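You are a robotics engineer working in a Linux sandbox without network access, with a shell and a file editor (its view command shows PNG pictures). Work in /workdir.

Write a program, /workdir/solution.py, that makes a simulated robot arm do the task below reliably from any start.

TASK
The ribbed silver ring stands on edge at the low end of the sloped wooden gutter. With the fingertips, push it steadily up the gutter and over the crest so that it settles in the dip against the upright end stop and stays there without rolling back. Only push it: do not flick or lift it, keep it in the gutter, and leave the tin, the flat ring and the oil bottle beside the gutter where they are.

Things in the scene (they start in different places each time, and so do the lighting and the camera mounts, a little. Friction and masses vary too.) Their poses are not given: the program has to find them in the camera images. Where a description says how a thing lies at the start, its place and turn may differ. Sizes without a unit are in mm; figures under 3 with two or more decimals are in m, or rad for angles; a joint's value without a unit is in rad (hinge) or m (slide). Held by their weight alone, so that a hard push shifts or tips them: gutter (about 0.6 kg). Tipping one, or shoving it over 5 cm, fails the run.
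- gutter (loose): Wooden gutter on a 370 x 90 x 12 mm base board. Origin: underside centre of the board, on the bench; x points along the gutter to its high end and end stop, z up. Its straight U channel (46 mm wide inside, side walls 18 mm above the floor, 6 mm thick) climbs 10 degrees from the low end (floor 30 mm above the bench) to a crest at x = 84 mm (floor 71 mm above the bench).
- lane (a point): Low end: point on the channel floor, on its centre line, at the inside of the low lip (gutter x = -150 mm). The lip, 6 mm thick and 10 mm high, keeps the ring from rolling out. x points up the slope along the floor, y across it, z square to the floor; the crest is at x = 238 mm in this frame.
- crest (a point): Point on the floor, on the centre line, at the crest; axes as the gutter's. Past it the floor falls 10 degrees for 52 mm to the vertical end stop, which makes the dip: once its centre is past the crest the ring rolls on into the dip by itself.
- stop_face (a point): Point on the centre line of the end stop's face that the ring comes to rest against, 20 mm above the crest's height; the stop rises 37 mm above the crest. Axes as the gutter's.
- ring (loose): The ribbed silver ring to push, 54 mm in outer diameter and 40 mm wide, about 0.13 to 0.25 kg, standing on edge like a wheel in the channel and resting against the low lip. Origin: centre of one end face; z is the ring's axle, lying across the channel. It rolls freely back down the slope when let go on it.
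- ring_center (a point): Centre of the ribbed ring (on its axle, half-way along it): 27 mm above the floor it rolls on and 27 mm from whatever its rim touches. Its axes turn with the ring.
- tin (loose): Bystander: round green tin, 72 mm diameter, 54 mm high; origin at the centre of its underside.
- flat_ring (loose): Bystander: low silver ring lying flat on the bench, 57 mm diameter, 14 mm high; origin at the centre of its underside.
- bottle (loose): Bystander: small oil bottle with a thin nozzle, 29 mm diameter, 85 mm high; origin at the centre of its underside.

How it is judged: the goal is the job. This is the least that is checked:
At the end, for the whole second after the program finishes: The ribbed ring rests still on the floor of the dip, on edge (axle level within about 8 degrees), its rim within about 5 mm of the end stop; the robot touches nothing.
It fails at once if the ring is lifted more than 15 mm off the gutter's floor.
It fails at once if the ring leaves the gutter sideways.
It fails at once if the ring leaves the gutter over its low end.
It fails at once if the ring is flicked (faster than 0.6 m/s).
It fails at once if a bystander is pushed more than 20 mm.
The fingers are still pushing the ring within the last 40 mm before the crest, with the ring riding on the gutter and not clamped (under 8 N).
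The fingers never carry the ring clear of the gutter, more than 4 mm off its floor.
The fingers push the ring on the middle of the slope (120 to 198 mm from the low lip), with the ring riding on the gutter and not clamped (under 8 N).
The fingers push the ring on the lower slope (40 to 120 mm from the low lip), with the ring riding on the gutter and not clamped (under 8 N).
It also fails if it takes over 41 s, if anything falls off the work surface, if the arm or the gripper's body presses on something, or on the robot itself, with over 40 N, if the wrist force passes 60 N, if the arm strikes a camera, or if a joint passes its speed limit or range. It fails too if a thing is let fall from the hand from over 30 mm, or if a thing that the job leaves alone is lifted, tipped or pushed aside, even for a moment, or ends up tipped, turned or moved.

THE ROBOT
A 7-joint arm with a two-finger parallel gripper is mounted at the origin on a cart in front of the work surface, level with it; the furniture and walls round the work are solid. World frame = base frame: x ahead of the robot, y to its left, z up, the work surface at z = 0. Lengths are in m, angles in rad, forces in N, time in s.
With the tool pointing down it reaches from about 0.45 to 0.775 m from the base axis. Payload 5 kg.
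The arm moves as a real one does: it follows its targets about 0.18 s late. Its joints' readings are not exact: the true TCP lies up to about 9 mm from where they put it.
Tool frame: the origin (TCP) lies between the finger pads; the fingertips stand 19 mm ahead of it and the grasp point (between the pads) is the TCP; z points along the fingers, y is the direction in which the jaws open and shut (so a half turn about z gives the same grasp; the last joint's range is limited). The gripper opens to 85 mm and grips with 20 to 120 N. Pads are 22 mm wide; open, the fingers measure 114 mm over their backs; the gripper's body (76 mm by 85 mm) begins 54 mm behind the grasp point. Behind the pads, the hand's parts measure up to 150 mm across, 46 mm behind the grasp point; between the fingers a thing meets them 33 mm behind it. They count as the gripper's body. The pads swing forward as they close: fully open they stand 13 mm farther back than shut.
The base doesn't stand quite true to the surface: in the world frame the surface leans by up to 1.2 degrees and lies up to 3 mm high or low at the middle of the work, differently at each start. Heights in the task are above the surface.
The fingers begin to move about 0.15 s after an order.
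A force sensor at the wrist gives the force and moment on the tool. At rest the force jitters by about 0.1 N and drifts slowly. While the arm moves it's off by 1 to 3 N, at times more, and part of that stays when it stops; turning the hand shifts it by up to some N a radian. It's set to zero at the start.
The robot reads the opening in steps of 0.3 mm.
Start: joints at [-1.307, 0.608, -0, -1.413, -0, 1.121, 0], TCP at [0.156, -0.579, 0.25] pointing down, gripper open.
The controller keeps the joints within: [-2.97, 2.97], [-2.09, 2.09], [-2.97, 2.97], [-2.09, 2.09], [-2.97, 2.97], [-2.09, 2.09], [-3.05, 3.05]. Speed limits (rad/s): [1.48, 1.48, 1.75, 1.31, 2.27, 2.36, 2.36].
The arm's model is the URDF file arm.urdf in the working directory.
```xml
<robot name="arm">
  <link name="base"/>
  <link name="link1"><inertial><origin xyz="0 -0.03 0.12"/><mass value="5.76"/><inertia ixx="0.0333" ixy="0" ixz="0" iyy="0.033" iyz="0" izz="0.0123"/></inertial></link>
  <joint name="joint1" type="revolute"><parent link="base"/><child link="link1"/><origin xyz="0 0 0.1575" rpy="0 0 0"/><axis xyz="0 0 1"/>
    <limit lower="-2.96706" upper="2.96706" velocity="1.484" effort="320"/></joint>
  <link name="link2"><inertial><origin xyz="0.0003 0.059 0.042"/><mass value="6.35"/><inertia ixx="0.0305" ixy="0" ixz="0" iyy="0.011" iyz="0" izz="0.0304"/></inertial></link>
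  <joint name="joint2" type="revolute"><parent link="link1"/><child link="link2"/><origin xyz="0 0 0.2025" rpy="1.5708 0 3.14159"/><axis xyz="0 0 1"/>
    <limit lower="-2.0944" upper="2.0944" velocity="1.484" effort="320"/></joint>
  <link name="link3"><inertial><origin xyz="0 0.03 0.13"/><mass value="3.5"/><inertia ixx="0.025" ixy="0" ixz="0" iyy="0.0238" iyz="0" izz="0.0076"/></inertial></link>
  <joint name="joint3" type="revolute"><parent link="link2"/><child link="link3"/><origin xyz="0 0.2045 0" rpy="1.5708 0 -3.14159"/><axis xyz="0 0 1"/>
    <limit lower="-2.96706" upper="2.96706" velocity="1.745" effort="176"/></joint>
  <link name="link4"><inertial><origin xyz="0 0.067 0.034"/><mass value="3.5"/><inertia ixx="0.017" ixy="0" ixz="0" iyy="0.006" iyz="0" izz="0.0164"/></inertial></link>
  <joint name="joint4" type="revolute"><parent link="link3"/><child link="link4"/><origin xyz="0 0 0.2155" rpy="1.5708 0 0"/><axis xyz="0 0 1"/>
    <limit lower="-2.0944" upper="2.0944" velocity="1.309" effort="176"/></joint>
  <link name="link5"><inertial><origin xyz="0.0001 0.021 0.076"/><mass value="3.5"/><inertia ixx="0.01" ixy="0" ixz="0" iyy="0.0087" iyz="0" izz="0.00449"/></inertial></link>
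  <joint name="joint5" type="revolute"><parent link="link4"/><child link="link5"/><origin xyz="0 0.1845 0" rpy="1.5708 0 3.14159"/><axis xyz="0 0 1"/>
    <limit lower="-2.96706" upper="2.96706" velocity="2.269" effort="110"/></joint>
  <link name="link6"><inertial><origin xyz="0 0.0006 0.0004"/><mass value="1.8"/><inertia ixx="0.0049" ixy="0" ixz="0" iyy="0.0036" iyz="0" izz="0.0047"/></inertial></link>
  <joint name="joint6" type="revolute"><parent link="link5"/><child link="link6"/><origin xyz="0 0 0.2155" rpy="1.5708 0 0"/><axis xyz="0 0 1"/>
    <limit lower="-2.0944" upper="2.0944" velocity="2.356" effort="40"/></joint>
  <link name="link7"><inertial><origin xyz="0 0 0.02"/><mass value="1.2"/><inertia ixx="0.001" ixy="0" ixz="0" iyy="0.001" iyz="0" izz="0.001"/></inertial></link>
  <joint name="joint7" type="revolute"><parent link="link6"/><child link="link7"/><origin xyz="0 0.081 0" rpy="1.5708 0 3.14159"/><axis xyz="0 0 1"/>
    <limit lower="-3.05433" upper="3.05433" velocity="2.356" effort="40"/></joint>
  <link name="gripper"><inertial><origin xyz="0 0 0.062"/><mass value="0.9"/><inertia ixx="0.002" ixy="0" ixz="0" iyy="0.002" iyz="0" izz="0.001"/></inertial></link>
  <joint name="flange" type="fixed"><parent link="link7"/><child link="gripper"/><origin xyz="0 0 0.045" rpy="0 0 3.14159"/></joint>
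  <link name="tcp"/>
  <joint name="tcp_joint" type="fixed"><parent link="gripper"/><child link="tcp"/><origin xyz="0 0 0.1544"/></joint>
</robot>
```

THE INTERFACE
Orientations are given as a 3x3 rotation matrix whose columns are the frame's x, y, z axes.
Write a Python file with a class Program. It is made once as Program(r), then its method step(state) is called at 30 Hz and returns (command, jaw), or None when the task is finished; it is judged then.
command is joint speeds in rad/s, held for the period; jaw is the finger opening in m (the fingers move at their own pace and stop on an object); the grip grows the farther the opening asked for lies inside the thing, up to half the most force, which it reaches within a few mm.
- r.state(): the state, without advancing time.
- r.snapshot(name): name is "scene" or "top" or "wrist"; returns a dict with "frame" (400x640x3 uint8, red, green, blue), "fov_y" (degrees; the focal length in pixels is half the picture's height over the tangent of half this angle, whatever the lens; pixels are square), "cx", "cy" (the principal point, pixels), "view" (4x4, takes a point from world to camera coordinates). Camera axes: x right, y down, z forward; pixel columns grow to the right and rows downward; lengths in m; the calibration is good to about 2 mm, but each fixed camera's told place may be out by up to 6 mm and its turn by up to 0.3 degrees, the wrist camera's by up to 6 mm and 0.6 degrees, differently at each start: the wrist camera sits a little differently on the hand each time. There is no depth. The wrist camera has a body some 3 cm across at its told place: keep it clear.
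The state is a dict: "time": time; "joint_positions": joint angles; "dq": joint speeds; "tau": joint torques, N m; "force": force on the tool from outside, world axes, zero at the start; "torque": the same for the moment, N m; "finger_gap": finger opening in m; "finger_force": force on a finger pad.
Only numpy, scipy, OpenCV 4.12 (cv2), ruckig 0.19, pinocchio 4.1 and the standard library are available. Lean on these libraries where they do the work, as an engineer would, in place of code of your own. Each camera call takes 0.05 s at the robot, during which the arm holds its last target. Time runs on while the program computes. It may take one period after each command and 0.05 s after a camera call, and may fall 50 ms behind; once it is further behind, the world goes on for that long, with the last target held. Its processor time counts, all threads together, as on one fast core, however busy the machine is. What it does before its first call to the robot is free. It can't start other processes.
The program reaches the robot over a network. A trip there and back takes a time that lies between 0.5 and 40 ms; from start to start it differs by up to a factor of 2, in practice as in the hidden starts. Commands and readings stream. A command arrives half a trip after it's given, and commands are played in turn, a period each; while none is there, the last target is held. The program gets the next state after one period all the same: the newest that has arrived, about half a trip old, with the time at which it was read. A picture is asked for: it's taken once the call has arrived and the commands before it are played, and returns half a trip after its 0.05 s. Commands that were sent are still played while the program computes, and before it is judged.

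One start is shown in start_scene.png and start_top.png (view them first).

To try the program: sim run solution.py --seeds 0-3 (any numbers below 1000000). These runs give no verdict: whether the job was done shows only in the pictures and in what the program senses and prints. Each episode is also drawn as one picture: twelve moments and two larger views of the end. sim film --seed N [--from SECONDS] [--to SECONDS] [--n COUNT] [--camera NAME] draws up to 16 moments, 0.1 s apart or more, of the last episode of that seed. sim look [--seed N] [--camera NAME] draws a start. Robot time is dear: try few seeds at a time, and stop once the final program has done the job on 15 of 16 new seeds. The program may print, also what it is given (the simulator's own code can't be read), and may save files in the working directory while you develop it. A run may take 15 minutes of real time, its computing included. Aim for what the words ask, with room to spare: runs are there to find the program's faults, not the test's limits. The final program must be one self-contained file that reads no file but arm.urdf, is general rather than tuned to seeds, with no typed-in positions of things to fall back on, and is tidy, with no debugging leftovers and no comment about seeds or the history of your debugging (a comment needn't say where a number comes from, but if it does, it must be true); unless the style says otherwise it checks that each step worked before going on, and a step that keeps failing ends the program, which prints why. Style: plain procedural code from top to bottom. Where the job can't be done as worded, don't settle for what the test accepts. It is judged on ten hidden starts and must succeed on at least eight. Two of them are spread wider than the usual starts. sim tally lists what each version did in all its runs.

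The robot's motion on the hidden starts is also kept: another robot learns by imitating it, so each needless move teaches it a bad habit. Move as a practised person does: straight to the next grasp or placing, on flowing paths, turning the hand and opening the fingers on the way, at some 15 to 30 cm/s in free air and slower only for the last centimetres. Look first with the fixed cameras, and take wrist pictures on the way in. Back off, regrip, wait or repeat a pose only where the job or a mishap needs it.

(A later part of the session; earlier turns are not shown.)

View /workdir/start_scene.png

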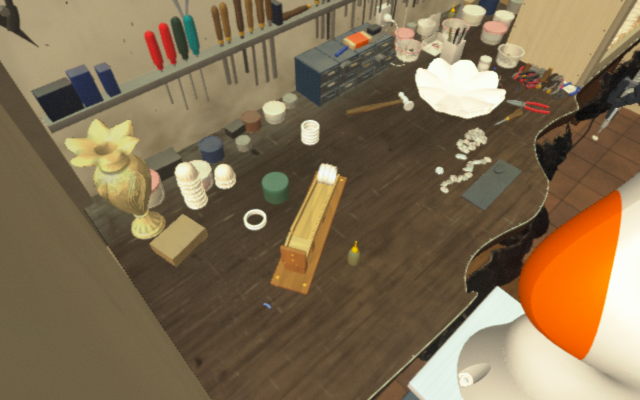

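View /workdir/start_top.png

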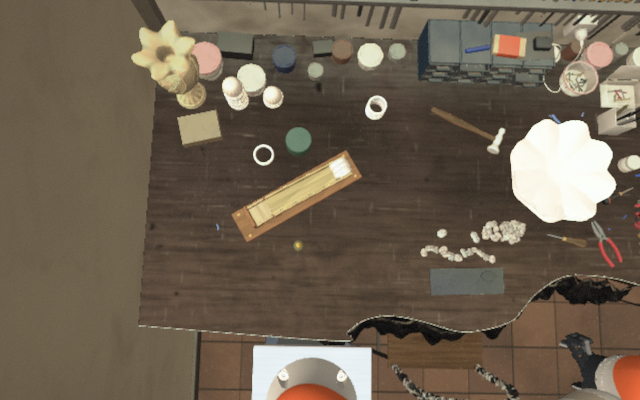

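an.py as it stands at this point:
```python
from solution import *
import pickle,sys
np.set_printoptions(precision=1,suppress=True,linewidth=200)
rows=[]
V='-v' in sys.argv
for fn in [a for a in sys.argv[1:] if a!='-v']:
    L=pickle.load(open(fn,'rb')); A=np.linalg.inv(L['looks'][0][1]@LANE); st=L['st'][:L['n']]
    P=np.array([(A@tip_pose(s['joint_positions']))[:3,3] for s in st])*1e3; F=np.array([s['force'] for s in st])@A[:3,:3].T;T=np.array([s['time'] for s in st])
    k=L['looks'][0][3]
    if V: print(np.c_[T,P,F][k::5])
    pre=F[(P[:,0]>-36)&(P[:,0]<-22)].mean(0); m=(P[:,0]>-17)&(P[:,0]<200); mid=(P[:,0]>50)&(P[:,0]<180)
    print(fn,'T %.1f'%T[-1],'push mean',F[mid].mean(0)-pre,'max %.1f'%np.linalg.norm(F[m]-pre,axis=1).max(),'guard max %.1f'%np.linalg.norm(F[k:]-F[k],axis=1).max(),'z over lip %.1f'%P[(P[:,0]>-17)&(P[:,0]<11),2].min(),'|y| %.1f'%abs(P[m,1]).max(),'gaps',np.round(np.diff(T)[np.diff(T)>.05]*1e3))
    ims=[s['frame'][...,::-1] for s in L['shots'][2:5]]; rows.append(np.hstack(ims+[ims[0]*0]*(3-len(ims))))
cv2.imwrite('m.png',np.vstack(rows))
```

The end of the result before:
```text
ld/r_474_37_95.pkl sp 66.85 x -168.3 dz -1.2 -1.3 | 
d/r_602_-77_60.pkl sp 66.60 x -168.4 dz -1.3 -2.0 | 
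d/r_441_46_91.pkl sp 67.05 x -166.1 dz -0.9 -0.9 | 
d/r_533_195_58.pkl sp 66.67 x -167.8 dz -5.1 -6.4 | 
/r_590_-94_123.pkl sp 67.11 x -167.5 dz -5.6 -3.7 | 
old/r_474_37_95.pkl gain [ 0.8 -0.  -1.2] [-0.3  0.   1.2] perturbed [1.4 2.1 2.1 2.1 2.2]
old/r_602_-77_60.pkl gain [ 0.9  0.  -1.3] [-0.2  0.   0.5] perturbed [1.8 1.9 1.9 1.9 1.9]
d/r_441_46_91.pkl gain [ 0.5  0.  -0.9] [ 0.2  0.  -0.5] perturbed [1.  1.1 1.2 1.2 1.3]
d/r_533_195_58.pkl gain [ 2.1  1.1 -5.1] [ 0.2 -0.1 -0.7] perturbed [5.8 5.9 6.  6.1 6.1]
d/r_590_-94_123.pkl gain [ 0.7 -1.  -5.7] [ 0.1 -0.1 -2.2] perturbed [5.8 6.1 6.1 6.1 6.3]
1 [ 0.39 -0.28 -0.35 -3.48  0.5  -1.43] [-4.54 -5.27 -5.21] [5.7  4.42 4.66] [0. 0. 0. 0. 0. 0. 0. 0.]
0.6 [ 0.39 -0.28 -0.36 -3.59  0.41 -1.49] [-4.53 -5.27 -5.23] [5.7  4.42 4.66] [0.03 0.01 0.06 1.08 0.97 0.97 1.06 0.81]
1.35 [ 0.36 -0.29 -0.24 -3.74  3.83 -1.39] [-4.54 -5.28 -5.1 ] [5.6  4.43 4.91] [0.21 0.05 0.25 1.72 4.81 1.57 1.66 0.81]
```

```bash
cd /workdir; mv d/r_* old/; (cat solution.py; echo "TOUCH=False"; cat hook.py; cat <<'E'
STROKE[-1,0]-=.021
def _init(s,r):
    s.r=r
    def state():
        x=dict(r.state())
        if 5.0<x['time']<5.2: x['force']=x['force']+[0,0,9]
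        return x
    s.state=state
Rec.__init__=_init
E
) > dev.py; sim run dev.py --seeds 12; python3 an.py -v d/r_* | awk 'NR%2==0'; cat solution.py
```

```text
seed 12: ran (18.89 s)
  peaks (forces smoothed over 0.04 s; joint_speed as a share of its limit): {'wrist_N': 2.16, 'joint_speed': 0.65}
  printed:
    look t=2.62 shift [-7.9 -9.3  5.3] [-1.16  0.44 -0.42]
    The push jammed; starting it again.
    look t=8.25 shift [0.2 0.  0.2] [ 0.06  0.16 -0.  ]
    ring 234; The ring is still on the fingertips; pushing on.
    ring 244; FAIL the ring would not go over the crest
    d/r_621_25_66.pkl
seed 12 drawn, picture: /workdir/pics/film_13_12.png
1 run
 [  2.8 -47.9   6.7  93.    0.1   0.1  -0.3]
 [  3.1 -36.    1.8  49.6  -0.3   0.7  -0.2]
 [  3.5 -28.1   0.1  23.8  -0.5   0.6  -0.6]
 [  3.8 -10.5  -0.   19.1  -1.7   0.7   0.3]
 [  4.2  14.4  -0.1  17.9  -1.3   0.7  -0.1]
 [  4.5  43.5  -0.2  14.5  -1.4   0.1   0.7]
 [  4.8  73.5  -0.2  13.3  -1.3  -0.2   0.2]
 [  5.2 103.1  -0.1  13.    0.6   0.8   0.5]
 [  5.5  99.2  -0.   13.1  -0.2   0.7  -0.1]
 [  5.8  70.7  -0.1  13.4   0.2   0.4   0. ]
 [  6.2  40.8  -0.   14.6  -1.    0.5   0.3]
 [  6.5  11.7  -0.1  18.2   0.2  -0.5   0. ]
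 [  6.8 -12.4  -0.1  19.   -0.1   0.1   0. ]
 [  7.2 -29.3  -0.   25.3  -0.9   0.7  -0.5]
 [  7.5 -38.2  -0.1  54.9   0.8   0.   -0.2]
 [  7.8 -52.5  -0.4 105.6   0.5   0.3   0.4]
 [  8.2 -59.5  -0.1 128.6  -0.2   0.5   0.3]
 [  8.6 -58.9  -0.1 126.4  -0.1   0.5   0.8]
 [  8.9 -48.3  -0.2  92.5  -0.5  -0.5   0.8]
 [  9.2 -36.9  -0.1  50.3  -0.2   0.3  -0.1]
 [  9.6 -27.9   0.   24.   -0.6  -0.4  -0.3]
 [  9.9 -10.1  -0.   19.3  -2.    0.6   1.4]
 [ 10.2  14.7  -0.1  18.   -1.4  -0.1   0.1]
 [ 10.6  44.   -0.1  14.5  -1.3  -0.1   1.2]
 [ 10.9  74.   -0.1  13.3  -1.4   0.8   0.2]
 [ 11.2 103.9  -0.1  12.9  -1.6  -0.3   0.2]
 [ 11.6 133.7  -0.1  12.8  -1.2   0.3   0.9]
 [ 11.9 162.1  -0.1  12.7  -0.8   0.3  -0. ]
 [ 12.2 186.6  -0.1  12.6  -1.5   0.3  -0. ]
 [ 12.6 196.9  -0.1  12.6  -1.    0.5   0.5]
 [ 12.9 201.8  -0.1  12.6  -1.3   0.2   0. ]
 [ 13.3 207.   -0.   12.6  -0.7   0.6   0.5]
 [ 13.7 199.1   0.   12.6  -0.3   0.7  -0.2]
 [ 14.  177.4  -0.   12.6   0.5  -0.5  -0.2]
 [ 14.3 149.5  -0.1  12.7  -0.7  -0.2  -0.1]
 [ 14.7 120.   -0.1  12.8   0.4   0.8  -0.9]
 [ 15.   90.   -0.1  13.   -0.9  -0.4  -1.2]
 [ 15.3  60.   -0.   13.6  -0.6  -0.2  -0.4]
 [ 15.7  30.1  -0.1  15.9  -0.3  -0.2   0. ]
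 [ 16.    2.2  -0.1  18.9   0.2  -0.4  -0.6]
 [ 16.4 -19.3  -0.   19.5   0.3  -0.1  -0.1]
 [ 16.7 -32.6   0.   33.5  -0.   -1.   -0.4]
 [ 17.  -42.4  -0.2  72.3   0.2   0.   -0.1]
 [ 17.4 -56.2  -0.3 119.6   0.4  -0.1   0.6]
d/r_621_25_66.pkl T 17.6 push mean [-0.4  0.   0.4] max 2.6 guard max 5.7 z over lip 18.4 |y| 0.2 gaps [150. 100. 100. 100. 100.]
"""Push the ribbed ring up the sloped gutter and over its crest into the dip.

The top camera finds the gutter. The open fingers show how the wrist camera sits
on the hand, and a wrist picture on the way in places the gutter exactly. The
nearly shut fingertips come down behind the ring and push it in one stroke. They
meet it below its axle, where their friction does not jam it against the floor.
"""
from itertools import product

import cv2
import numpy as np
import pinocchio as pin
from scipy.interpolate import BSpline
from scipy.ndimage import uniform_filter1d
from scipy.spatial.transform import Rotation


def pose(position=(0, 0, 0), turn=(0, 0, 0)):
    """A 4x4 frame from a position and a rotation vector."""
    frame = np.eye(4)
    frame[:3, :3] = pin.exp3(np.asarray(turn, float))
    frame[:3, 3] = position
    return frame


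def apply(frame, points):
    return np.asarray(points) @ frame[:3, :3].T + frame[:3, 3]


# The robot
MODEL = pin.buildModelFromUrdf("arm.urdf")
DATA = MODEL.createData()
TCP = MODEL.getFrameId("tcp")
PERIOD = 1 / 30
ARM_LAG = 0.18
TCP_TO_TIP = 0.019
WRIST_TO_TIP = 0.2994
SHOULDER = (0, 0, 0.36)
WRIST_REACH = (0.435, 0.795)    # from the shoulder: elbow neither at its limit nor straight
ROWS_ABOVE_FINGERS = 230        # the part of a wrist picture that the shut fingers leave free

# The gutter and the ring; LANE is given in the gutter's frame
BOARD_LENGTH, BOARD_WIDTH, BOARD_HEIGHT = 0.370, 0.090, 0.012
SLOPE = np.radians(10)
CREST = 0.238
LANE = pose((-0.150, 0, 0.030), (0, -SLOPE, 0))
RING_RADIUS = 0.027
RING_AT_LIP = 0.021             # a place of the ring is its centre's x in the lane's frame
RING_AT_STOP = CREST + 0.028
RING_AHEAD = 0.037              # of the fingertips' middle while they touch it

# The stroke: fingertip x and z in the lane's frame, and speed
JAW = 0.006
STROKE = np.array([(-0.060, 0.130, 0.25),            # above and behind the ring
                   (-0.038, 0.060, 0.15),
                   (-0.032, 0.019, 0.05),            # behind the ring
                   (-0.012, 0.019, 0.06),            # over the lip
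                   (0.014, 0.019, 0.09),
                   (0.040, 0.013, 0.09),             # between the walls
                   (CREST - 0.060, 0.013, 0.09),
                   (CREST - 0.020, 0.013, 0.05)])    # the ring's centre is past the crest
LOOK_FROM = (-0.052, 0, 0.102)  # where in the lane's frame the wrist picture is asked for
NUDGE = 0.010
LIFT_HEIGHT = 0.080
TRAVEL_SPEED = 0.28
ACCELERATION = 0.6
PITCH = 28                      # degrees from upright, fingertips leading
HAND_ATTITUDES = list(product(range(-16, 17, 4), range(16, PITCH + 1, 3), range(-24, 25, 3)))   # skew, pitch, lean
JAM_FORCE = 6.0
COLLISION_FORCE = 25.0
CORRECTION_TIME = 0.5
TRIES = 3


class Failure(Exception):
    """A step did not work; the message says why."""


# ---------------------------------------------------------------- seeing

def focal_length(shot):
    return shot["frame"].shape[0] / 2 / np.tan(np.radians(shot["fov_y"]) / 2)


def project(shot, points):
    """Pixels of points given in the camera's frame."""
    return focal_length(shot) * points[..., :2] / points[..., 2:] + (shot["cx"], shot["cy"])


def on_plane(shot, pixels, height):
    """World x and y of pixels on a level plane."""
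    camera = np.linalg.inv(shot["view"])
    slopes = (pixels - (shot["cx"], shot["cy"])) / focal_length(shot)
    rays = np.c_[slopes, np.ones(len(pixels))] @ camera[:3, :3].T
    return (camera[:3, 3] + rays * (height - camera[2, 3]) / rays[:, 2:])[:, :2]


def sample(image, pixels):
    return cv2.remap(image, pixels.astype(np.float32), None, cv2.INTER_LINEAR, borderMode=cv2.BORDER_REPLICATE)


def whiteness(shot):
    """An image that is high on silver and low on wood and on the black hand."""
    frame = shot["frame"].astype(np.float32)
    return np.maximum(2 * frame[..., 2] - frame[..., 0], 0)


def find_gutter(shot):
    """The gutter's rough pose: the bright patch of the board's size, with the ring at its low end."""
    red = cv2.GaussianBlur(shot["frame"][..., 0], (3, 3), 0)
    disc = cv2.getStructuringElement(cv2.MORPH_ELLIPSE, (7, 7))
    board, least_misfit = None, 1.0
    for level in range(75, 220, 15):
        mask = cv2.morphologyEx((red > level).astype(np.uint8), cv2.MORPH_OPEN, disc)
        for contour in cv2.findContours(mask, cv2.RETR_LIST, cv2.CHAIN_APPROX_SIMPLE)[0]:
            if cv2.contourArea(contour) < 1000:
                continue
            outline = on_plane(shot, contour[:, 0], BOARD_HEIGHT).astype(np.float32)
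            centre, size, angle = cv2.minAreaRect(outline)
            unfilled = 1 - cv2.contourArea(outline) / np.prod(size)
            misfit = np.linalg.norm([(max(size) - BOARD_LENGTH) / 0.04, (min(size) - BOARD_WIDTH) / 0.02,
                                     unfilled / 0.25])
            if misfit < least_misfit:
                yaw = np.radians(angle if size[0] > size[1] else angle + 90)
                board, least_misfit = pose((*centre, 0), (0, 0, yaw)), misfit
    if board is None:
        raise Failure("the top camera does not show the gutter")
    ways = [board, board @ pose(turn=(0, 0, np.pi))]
    ring = np.array([apply(shot["view"] @ way @ LANE, (RING_AT_LIP, 0, RING_RADIUS)) for way in ways])
    white = sample(cv2.blur(whiteness(shot), (9, 9)), project(shot, ring[None]))[0]
    if np.ptp(white) < 40:
        raise Failure("the top camera does not show the ring at an end of the gutter")
    return ways[np.argmax(white)]


def edge(start, end, bright_side, spacing):
    """Samples of a straight edge: each is a point, one a little along it and one on its bright side."""
    along = np.subtract(end, start)
    length = np.linalg.norm(along)
    points = np.linspace(start, end, int(length / spacing) + 1)
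    return np.stack([points, points + 1e-3 * along / length, points + 1e-3 * np.array(bright_side)], axis=1)


def pad_edges(gap):
    """Edges of the open fingers' black pads and of the bright plates behind them, in the tool frame."""
    front, back, half_width = 0.006, -0.0315, 0.011
    edges = []
    for side in (-1, 1):
        face, plate, outward = side * (gap / 2 + 0.0006), side * (gap / 2 + 0.0019), (0, side, 0)
        edges += [edge((-0.006, face, front), (0.006, face, front), (0, 0, 1), 0.0015),
                  edge((-half_width, face, -0.012), (-half_width, face, 0), (-1, 0, 0), 0.0015),
                  edge((half_width, plate, back + 0.003), (half_width, plate, front - 0.005), outward, 0.002),
                  edge((0.0074, plate, back), (0.0105, plate, back), outward, 0.001),
                  edge((0.0065, plate + side * 0.0003, back), (0.0065, plate + side * 0.0016, back),
                       (1, 0, 0), 0.0002)]
    return np.concatenate(edges)


def unhidden(edges, eye, low, high):
    """The edge samples whose line of sight misses a box given in the lane's frame."""
    to_lane = np.linalg.inv(LANE)
    eye = apply(to_lane, eye)
    rays = apply(to_lane, edges[:, 0]) - eye
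    crossings = np.sort([(low - eye) / rays, (high - eye) / rays], axis=0)
    return edges[crossings[0].max(axis=1) > crossings[1].min(axis=1)]


def gutter_edges(eye):
    """The rounded top edges of the board and the walls that can be seen from a point above the low end."""
    x, y, z = BOARD_LENGTH / 2 - 0.0003, BOARD_WIDTH / 2 - 0.0003, BOARD_HEIGHT - 0.002
    board, walls = [edge((-x, -0.04, z), (-x, 0.04, z), (1, 0, 0), 0.003)], []
    for side in (-1, 1):
        inward = (0, -side, 0)
        board.append(edge((-0.18, side * y, z), (0.08, side * y, z), inward, 0.004))
        walls.append(apply(LANE, edge((0, side * 0.0288, 0.0175), (0.23, side * 0.0288, 0.0175), inward, 0.004)))
    channel_box = (-0.008, -0.031, -0.008), (CREST, 0.031, 0.019)
    ring_box = (-0.006, -0.022, 0.020), (0.048, 0.022, 0.054)
    return unhidden(np.concatenate([unhidden(np.concatenate(board), eye, *channel_box), *walls]), eye, *ring_box)


def fit_edges(shot, view, edges, reach, turn_spread, rows):
    """The shift of a model's frame that lays its edges on the picture's, or None if they do not match.

    view takes the model to the camera; reach bounds the search; only the upper rows of the picture are used.
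    """
    grey = cv2.cvtColor(shot["frame"], cv2.COLOR_RGB2GRAY).astype(np.float32)
    pixels = project(shot, apply(view, edges))
    normals = (pixels[:, 1] - pixels[:, 0]) @ [[0, 1], [-1, 0]]
    to_bright = np.sign(((pixels[:, 2] - pixels[:, 0]) * normals).sum(axis=1))
    normals *= (to_bright / np.linalg.norm(normals, axis=1))[:, None]
    points = edges[:, 0]

    def in_view(pixels):
        return ((pixels > 4) & (pixels < (grey.shape[1] - 4, rows - 4))).all(axis=-1)

    def shifted(shift):
        return project(shot, apply(view @ pose(shift[:3], shift[3:]), points))

    # Coarse: the translation with the most contrast across the edges.
    seen = in_view(pixels[:, 0])
    if seen.sum() < 30:
        return None
    steps = np.linspace(-reach, reach, 17)
    grid = np.stack(np.meshgrid(steps, steps, steps[2:-2:2]), axis=-1).reshape(-1, 3)
    trials = project(shot, apply(view, points[seen]) + grid[:, None])
    bright, dark = sample(grey, trials + 3 * normals[seen]), sample(grey, trials - 3 * normals[seen])
    contrast = np.clip((bright - dark) / (bright + dark + 20), 0, 0.4).sum(axis=1)
    shift = np.r_[grid[np.argmax(contrast - ((grid / reach) ** 2).sum(axis=1) / 2)] @ view[:3, :3], 0, 0, 0]

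    # Fine: robust Gauss-Newton steps towards the steepest rise near each sample. The picture's
    # gamma is undone, or motion blur would make bright things look larger and nearer.
    light = cv2.GaussianBlur(255 * cv2.pow(grey / 255, 2.2), (0, 0), 1.0)
    prior = np.diag(np.repeat([reach / 2, turn_spread], 3) ** -2.0)
    each = np.arange(len(points))
    for window in (6, 5, 4, 3, 3):
        pixels = shifted(shift)
        across = np.arange(-window - 1, window + 2)[:, None]
        rise = np.gradient(sample(light, pixels[:, None] + normals[:, None] * across), axis=1)[:, 1:-1]
        peak = 1 + np.argmax(rise[:, 1:-1], axis=1)
        before, top, after = rise[each, peak - 1], rise[each, peak], rise[each, peak + 1]
        found = in_view(pixels) & (top > 2) & (top >= before) & (top >= after)
        miss = peak - window + found * (after - before) / np.maximum(2 * (2 * top - before - after), 1e-6)
        weight = 4 * found / (1 + (4 * miss / window) ** 2)
        jacobian = np.stack([((shifted(shift + nudge) - pixels) * normals).sum(axis=1) / 1e-5
                             for nudge in 1e-5 * np.eye(6)], axis=1)
        shift = shift + np.linalg.solve(jacobian.T @ (jacobian * weight[:, None]) + prior,
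                                        jacobian.T @ (weight * miss) - prior @ shift)
    if (found & (np.abs(miss) < 1.2)).sum() < max(25, 0.5 * in_view(pixels).sum()):
        return None
    return pose(shift[:3], shift[3:])


def calibrate_wrist_camera(r):
    """The frame that turns the wrist camera's told view into its true one, from the open fingers."""
    for _ in range(TRIES):
        shot, state = r.snapshot("wrist"), r.state()
        view = shot["view"] @ tool_pose(state["joint_positions"])
        shift = fit_edges(shot, view, pad_edges(state["finger_gap"]), 0.009, 0.005, len(shot["frame"]))
        if shift is not None:
            return view @ shift @ np.linalg.inv(view)
    raise Failure("the wrist camera does not show the finger pads")


def find_ring(shot, gutter):
    """The ring's place in a wrist picture: where a ring-long stretch is whiter than what adjoins it."""
    view = shot["view"] @ gutter @ LANE
    places = np.arange(0, RING_AT_STOP + 0.03, 0.001)
    heights = RING_RADIUS - np.tan(2 * SLOPE) * np.maximum(places - CREST - RING_RADIUS * np.tan(SLOPE), 0)
    centres = np.c_[places, np.zeros_like(places), heights]
    rim = np.cross(centres - np.linalg.inv(view)[:3, 3], (0, 1, 0))
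    rim *= RING_RADIUS / np.linalg.norm(rim, axis=1, keepdims=True)
    white = cv2.blur(whiteness(shot), (41, 1))

    def level(radii):
        points = centres[:, None] + rim[:, None] * np.array(radii)[:, None]
        return sample(white, project(shot, apply(view, points))).mean(axis=1)

    contrast = level(np.linspace(-0.9, 0.9, 13)) - level([-1.2, -1.1, -1.03, 1.03, 1.1, 1.2])
    if contrast.max() < 40:
        raise Failure("the wrist camera does not show the ring in the gutter")
    return places[np.argmax(contrast)]


def wrist_picture(r, mount):
    shot = r.snapshot("wrist")
    return {**shot, "view": mount @ shot["view"]}


def locate_gutter(r, mount, rough):
    """The gutter's exact pose, from a wrist picture of its low end."""
    for _ in range(TRIES):
        shot = wrist_picture(r, mount)
        view = shot["view"] @ rough
        shift = fit_edges(shot, view, gutter_edges(np.linalg.inv(view)[:3, 3]), 0.028, 0.010, ROWS_ABOVE_FINGERS)
        if shift is not None:
            return rough @ shift
    raise Failure("the wrist camera does not show the gutter's low end")


# ---------------------------------------------------------------- planning

def tool_pose(joints):
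    pin.framesForwardKinematics(MODEL, DATA, joints)
    return DATA.oMf[TCP].homogeneous.copy()


def tip_pose(joints):
    return tool_pose(joints) @ pose((0, 0, TCP_TO_TIP))


def joints_for(tip, joints):
    """Joint angles near the given ones for a pose of the fingertips; joint 3 stays, so the elbow stays up."""
    goal = tip @ pose((0, 0, -TCP_TO_TIP))
    for _ in range(3):
        tool = tool_pose(joints)
        error = np.r_[goal[:3, 3] - tool[:3, 3], pin.log3(goal[:3, :3] @ tool[:3, :3].T)]
        jacobian = pin.computeFrameJacobian(MODEL, DATA, joints, TCP, pin.LOCAL_WORLD_ALIGNED)
        jacobian[:, 2] = 0
        joints = joints + jacobian.T @ np.linalg.solve(jacobian @ jacobian.T + 1e-5 * np.eye(6), error)
    return joints


def rounded(corners):
    """Dense samples of the polygon through the given rows, with its corners rounded."""
    degree = min(2, len(corners) - 1)
    knots = np.pad(np.linspace(0, 1, len(corners) + 1 - degree), degree, mode="edge")
    return BSpline(knots, corners, degree)(np.linspace(0, 1, 20 * len(corners)))


def over_lane(gutter, rows):
    """Rows of (lane x, lane z, speed) as rows of (world x, y, z, speed)."""
    return np.c_[apply(gutter @ LANE, np.insert(rows[:, :2], 1, 0, axis=1)), rows[:, 2]]


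def tip_poses(path):
    """Fingertip poses for rows of (x, y, z, speed, yaw, pitch, lean)."""
    poses = np.tile(np.eye(4), (len(path), 1, 1))
    poses[:, :3, :3] = Rotation.from_euler("ZYX", path[:, 4:] * (1, -1, 1) + (0, 0, np.pi)).as_matrix()
    poses[:, :3, 3] = path[:, :3]
    return poses


def joint_track(poses, joints):
    track = []
    for tip in poses:
        joints = joints_for(tip, joints)
        track.append(joints)
    return np.array(track)


def reachable(path, joints):
    poses = tip_poses(path[::4])
    reach = np.linalg.norm((poses @ (0, 0, -WRIST_TO_TIP, 1))[:, :3] - SHOULDER, axis=1)
    return (WRIST_REACH[0] < reach.min() and reach.max() < WRIST_REACH[1]
            and (np.abs(joint_track(poses, joints)) < MODEL.upperPositionLimit - 0.06).all())


def timed(path, joints):
    """Fingertip poses along a path, one a period, from rest to rest and well within the joints' speeds."""
    track = joint_track(tip_poses(path), joints)
    lengths = np.linalg.norm(np.diff(path[:, :3], axis=0), axis=1)
    distance = np.r_[0, np.cumsum(lengths)]
    joint_time = (np.abs(np.diff(track, axis=0)) / (0.7 * MODEL.velocityLimit)).max(axis=1)
    limit = np.r_[0, np.minimum(path[1:, 3], lengths / joint_time)[:-1], 0]
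    speed = np.sqrt((limit ** 2 + 2 * ACCELERATION * np.abs(distance - distance[:, None])).min(axis=1))
    time = np.r_[0, np.cumsum(2 * lengths / (speed[1:] + speed[:-1]))]
    ticks = np.arange(-PERIOD, time[-1] + 3 * PERIOD, PERIOD)
    rows = np.stack([np.interp(ticks, time, column) for column in path.T], axis=1)
    return tip_poses(uniform_filter1d(rows, 5, axis=0, mode="nearest"))


def awkwardness(attitude):
    skew, pitch, lean = attitude
    return np.linalg.norm([3 * skew, 2 * (PITCH - pitch), lean])


def plan_push(gutter, joints):
    """One motion: round the base to the gutter, turning the hand on the way, down behind the ring and up the slope.

    Where the arm's reach demands it, the hand leans sideways or pitches less.
    """
    hand = tip_pose(joints)
    stroke = over_lane(gutter, STROKE)
    ends = np.array([hand[:3, 3], stroke[0, :3]])
    bearings = np.arctan2(ends[:, 1], ends[:, 0])
    headings = np.array([np.arctan2(frame[1, 0], frame[0, 0]) for frame in (hand, gutter)])
    yaws = bearings + (headings - bearings + np.pi) % (2 * np.pi) - np.pi
    share = np.r_[0, 1 / 3, 2 / 3]
    radius, bearing, height = (np.interp(share, (0, 1), values)
                               for values in (np.hypot(ends[:, 0], ends[:, 1]), bearings, ends[:, 2]))
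    travel = np.c_[radius * np.cos(bearing), radius * np.sin(bearing), height, np.full(3, TRAVEL_SPEED)]
    curve = rounded(np.c_[np.r_[travel, stroke], np.r_[0, 0.38, 0.78, np.ones(len(stroke))]])
    turned = curve[:, 4:]
    for skew, pitch, lean in sorted(HAND_ATTITUDES, key=awkwardness):
        angles = np.array([yaws[1] - yaws[0], 0, 0]) + np.radians([skew, pitch, lean])
        path = np.c_[curve[:, :4], (yaws[0], 0, 0) + turned * angles]
        if reachable(path, joints):
            return timed(path, joints)
    raise Failure("the gutter is out of the arm's reach")


def plan_along_lane(gutter, rows, joints):
    """A motion from where the fingertips are through rows of (lane x, lane z, speed), without turning the hand."""
    hand, rows = tip_pose(joints), np.array(rows)
    curve = rounded(np.r_[[(*hand[:3, 3], rows[0, 2])], over_lane(gutter, rows)])
    angles = (Rotation.from_matrix(hand[:3, :3]).as_euler("ZYX") - (0, 0, np.pi)) * (1, -1, 1)
    return timed(np.c_[curve, np.tile(angles, (len(curve), 1))], joints)


def tip_place(gutter, joints):
    """How far up the lane the fingertips are."""
    return apply(np.linalg.inv(gutter @ LANE), tip_pose(joints)[:3, 3])[0]


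def corrected(motion, correction):
    """The motion with a world-frame correction eased in over its first steps."""
    share = np.minimum(np.arange(1, len(motion) + 1) * PERIOD / CORRECTION_TIME, 1)
    twist = pin.log6(correction).vector
    return [pin.exp6(twist * s * s * (3 - 2 * s)).homogeneous @ tip for s, tip in zip(share, motion)]


# ---------------------------------------------------------------- acting

def follow(r, target, motion, force_limit):
    """Command a motion, keeping the joint target up to date; return False if a force cut it short."""
    forces = []
    for tip in motion:
        forces.append(np.array(r.state()["force"]))
        if np.linalg.norm(np.mean(forces[-3:], axis=0) - np.median(forces, axis=0)) > force_limit:
            return False
        speeds = (joints_for(tip, target) - target) / PERIOD
        speeds /= max(1, np.abs(speeds / (0.85 * MODEL.velocityLimit)).max())
        target += speeds * PERIOD
        yield speeds, JAW
    return True


def move_freely(r, target, motion):
    if not (yield from follow(r, target, motion, COLLISION_FORCE)):
        raise Failure("the hand ran into something")


def lead_ring_down(r, target, gutter):
    """Go back along the stroke to its start: let go on the slope, the ring would run away."""
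    behind = STROKE[1:][STROKE[1:, 0] < tip_place(gutter, target) - 0.005]
    yield from move_freely(r, target, plan_along_lane(gutter, [*behind[::-1], STROKE[0]], target))
    yield from let_arm_arrive()


def let_arm_arrive():
    for _ in range(round(ARM_LAG / PERIOD)):
        yield np.zeros(MODEL.nv), JAW


def push_ring_into_dip(r):
    rough = find_gutter(r.snapshot("top"))
    mount = calibrate_wrist_camera(r)
    target = np.array(r.state()["joint_positions"])

    # Come in, take the wrist picture in passing and carry on into the push.
    motion = plan_push(rough, target)
    picture = np.argmin(np.linalg.norm(motion[:, :3, 3] - apply(rough @ LANE, LOOK_FROM), axis=1))
    yield from move_freely(r, target, motion[:picture])
    gutter = locate_gutter(r, mount, rough)
    if r.state()["finger_gap"] > JAW + 0.004:
        raise Failure("the fingers did not close")
    motion = corrected(motion[picture:], gutter @ np.linalg.inv(rough))

    # The push has worked once the ring has rolled away from the fingertips.
    for tries_left in reversed(range(TRIES)):
        pushed = yield from follow(r, target, motion, JAM_FORCE)
        fingertips = tip_place(gutter, target)
        if pushed:
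            yield from let_arm_arrive()
            if find_ring(wrist_picture(r, mount), gutter) - fingertips > RING_AHEAD + 0.005:
                break
        if pushed and tries_left:
            print("The ring is still on the fingertips; pushing on.")
            motion = plan_along_lane(gutter, [(fingertips + NUDGE, *STROKE[-1, 1:])], target)
            continue
        yield from lead_ring_down(r, target, gutter)
        if not tries_left:
            raise Failure("the ring would not go over the crest")
        print("The push jammed; starting it again.")
        gutter = locate_gutter(r, mount, gutter)
        motion = plan_along_lane(gutter, STROKE[1:], target)

    yield from move_freely(r, target, plan_along_lane(gutter, [(fingertips, LIFT_HEIGHT, TRAVEL_SPEED)], target))
    gap = RING_AT_STOP - find_ring(wrist_picture(r, mount), gutter)
    if gap > 0.005:
        raise Failure(f"the ring lies {1000 * gap:.0f} mm short of the end stop")
    print("The ring rests against the end stop.")


class Program:
    def __init__(self, r):
        self.commands = push_ring_into_dip(r)

    def step(self, state):
        try:
            return next(self.commands, None)
        except Failure as failure:
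            print(f"Stopped: {failure}.")
            return None
```

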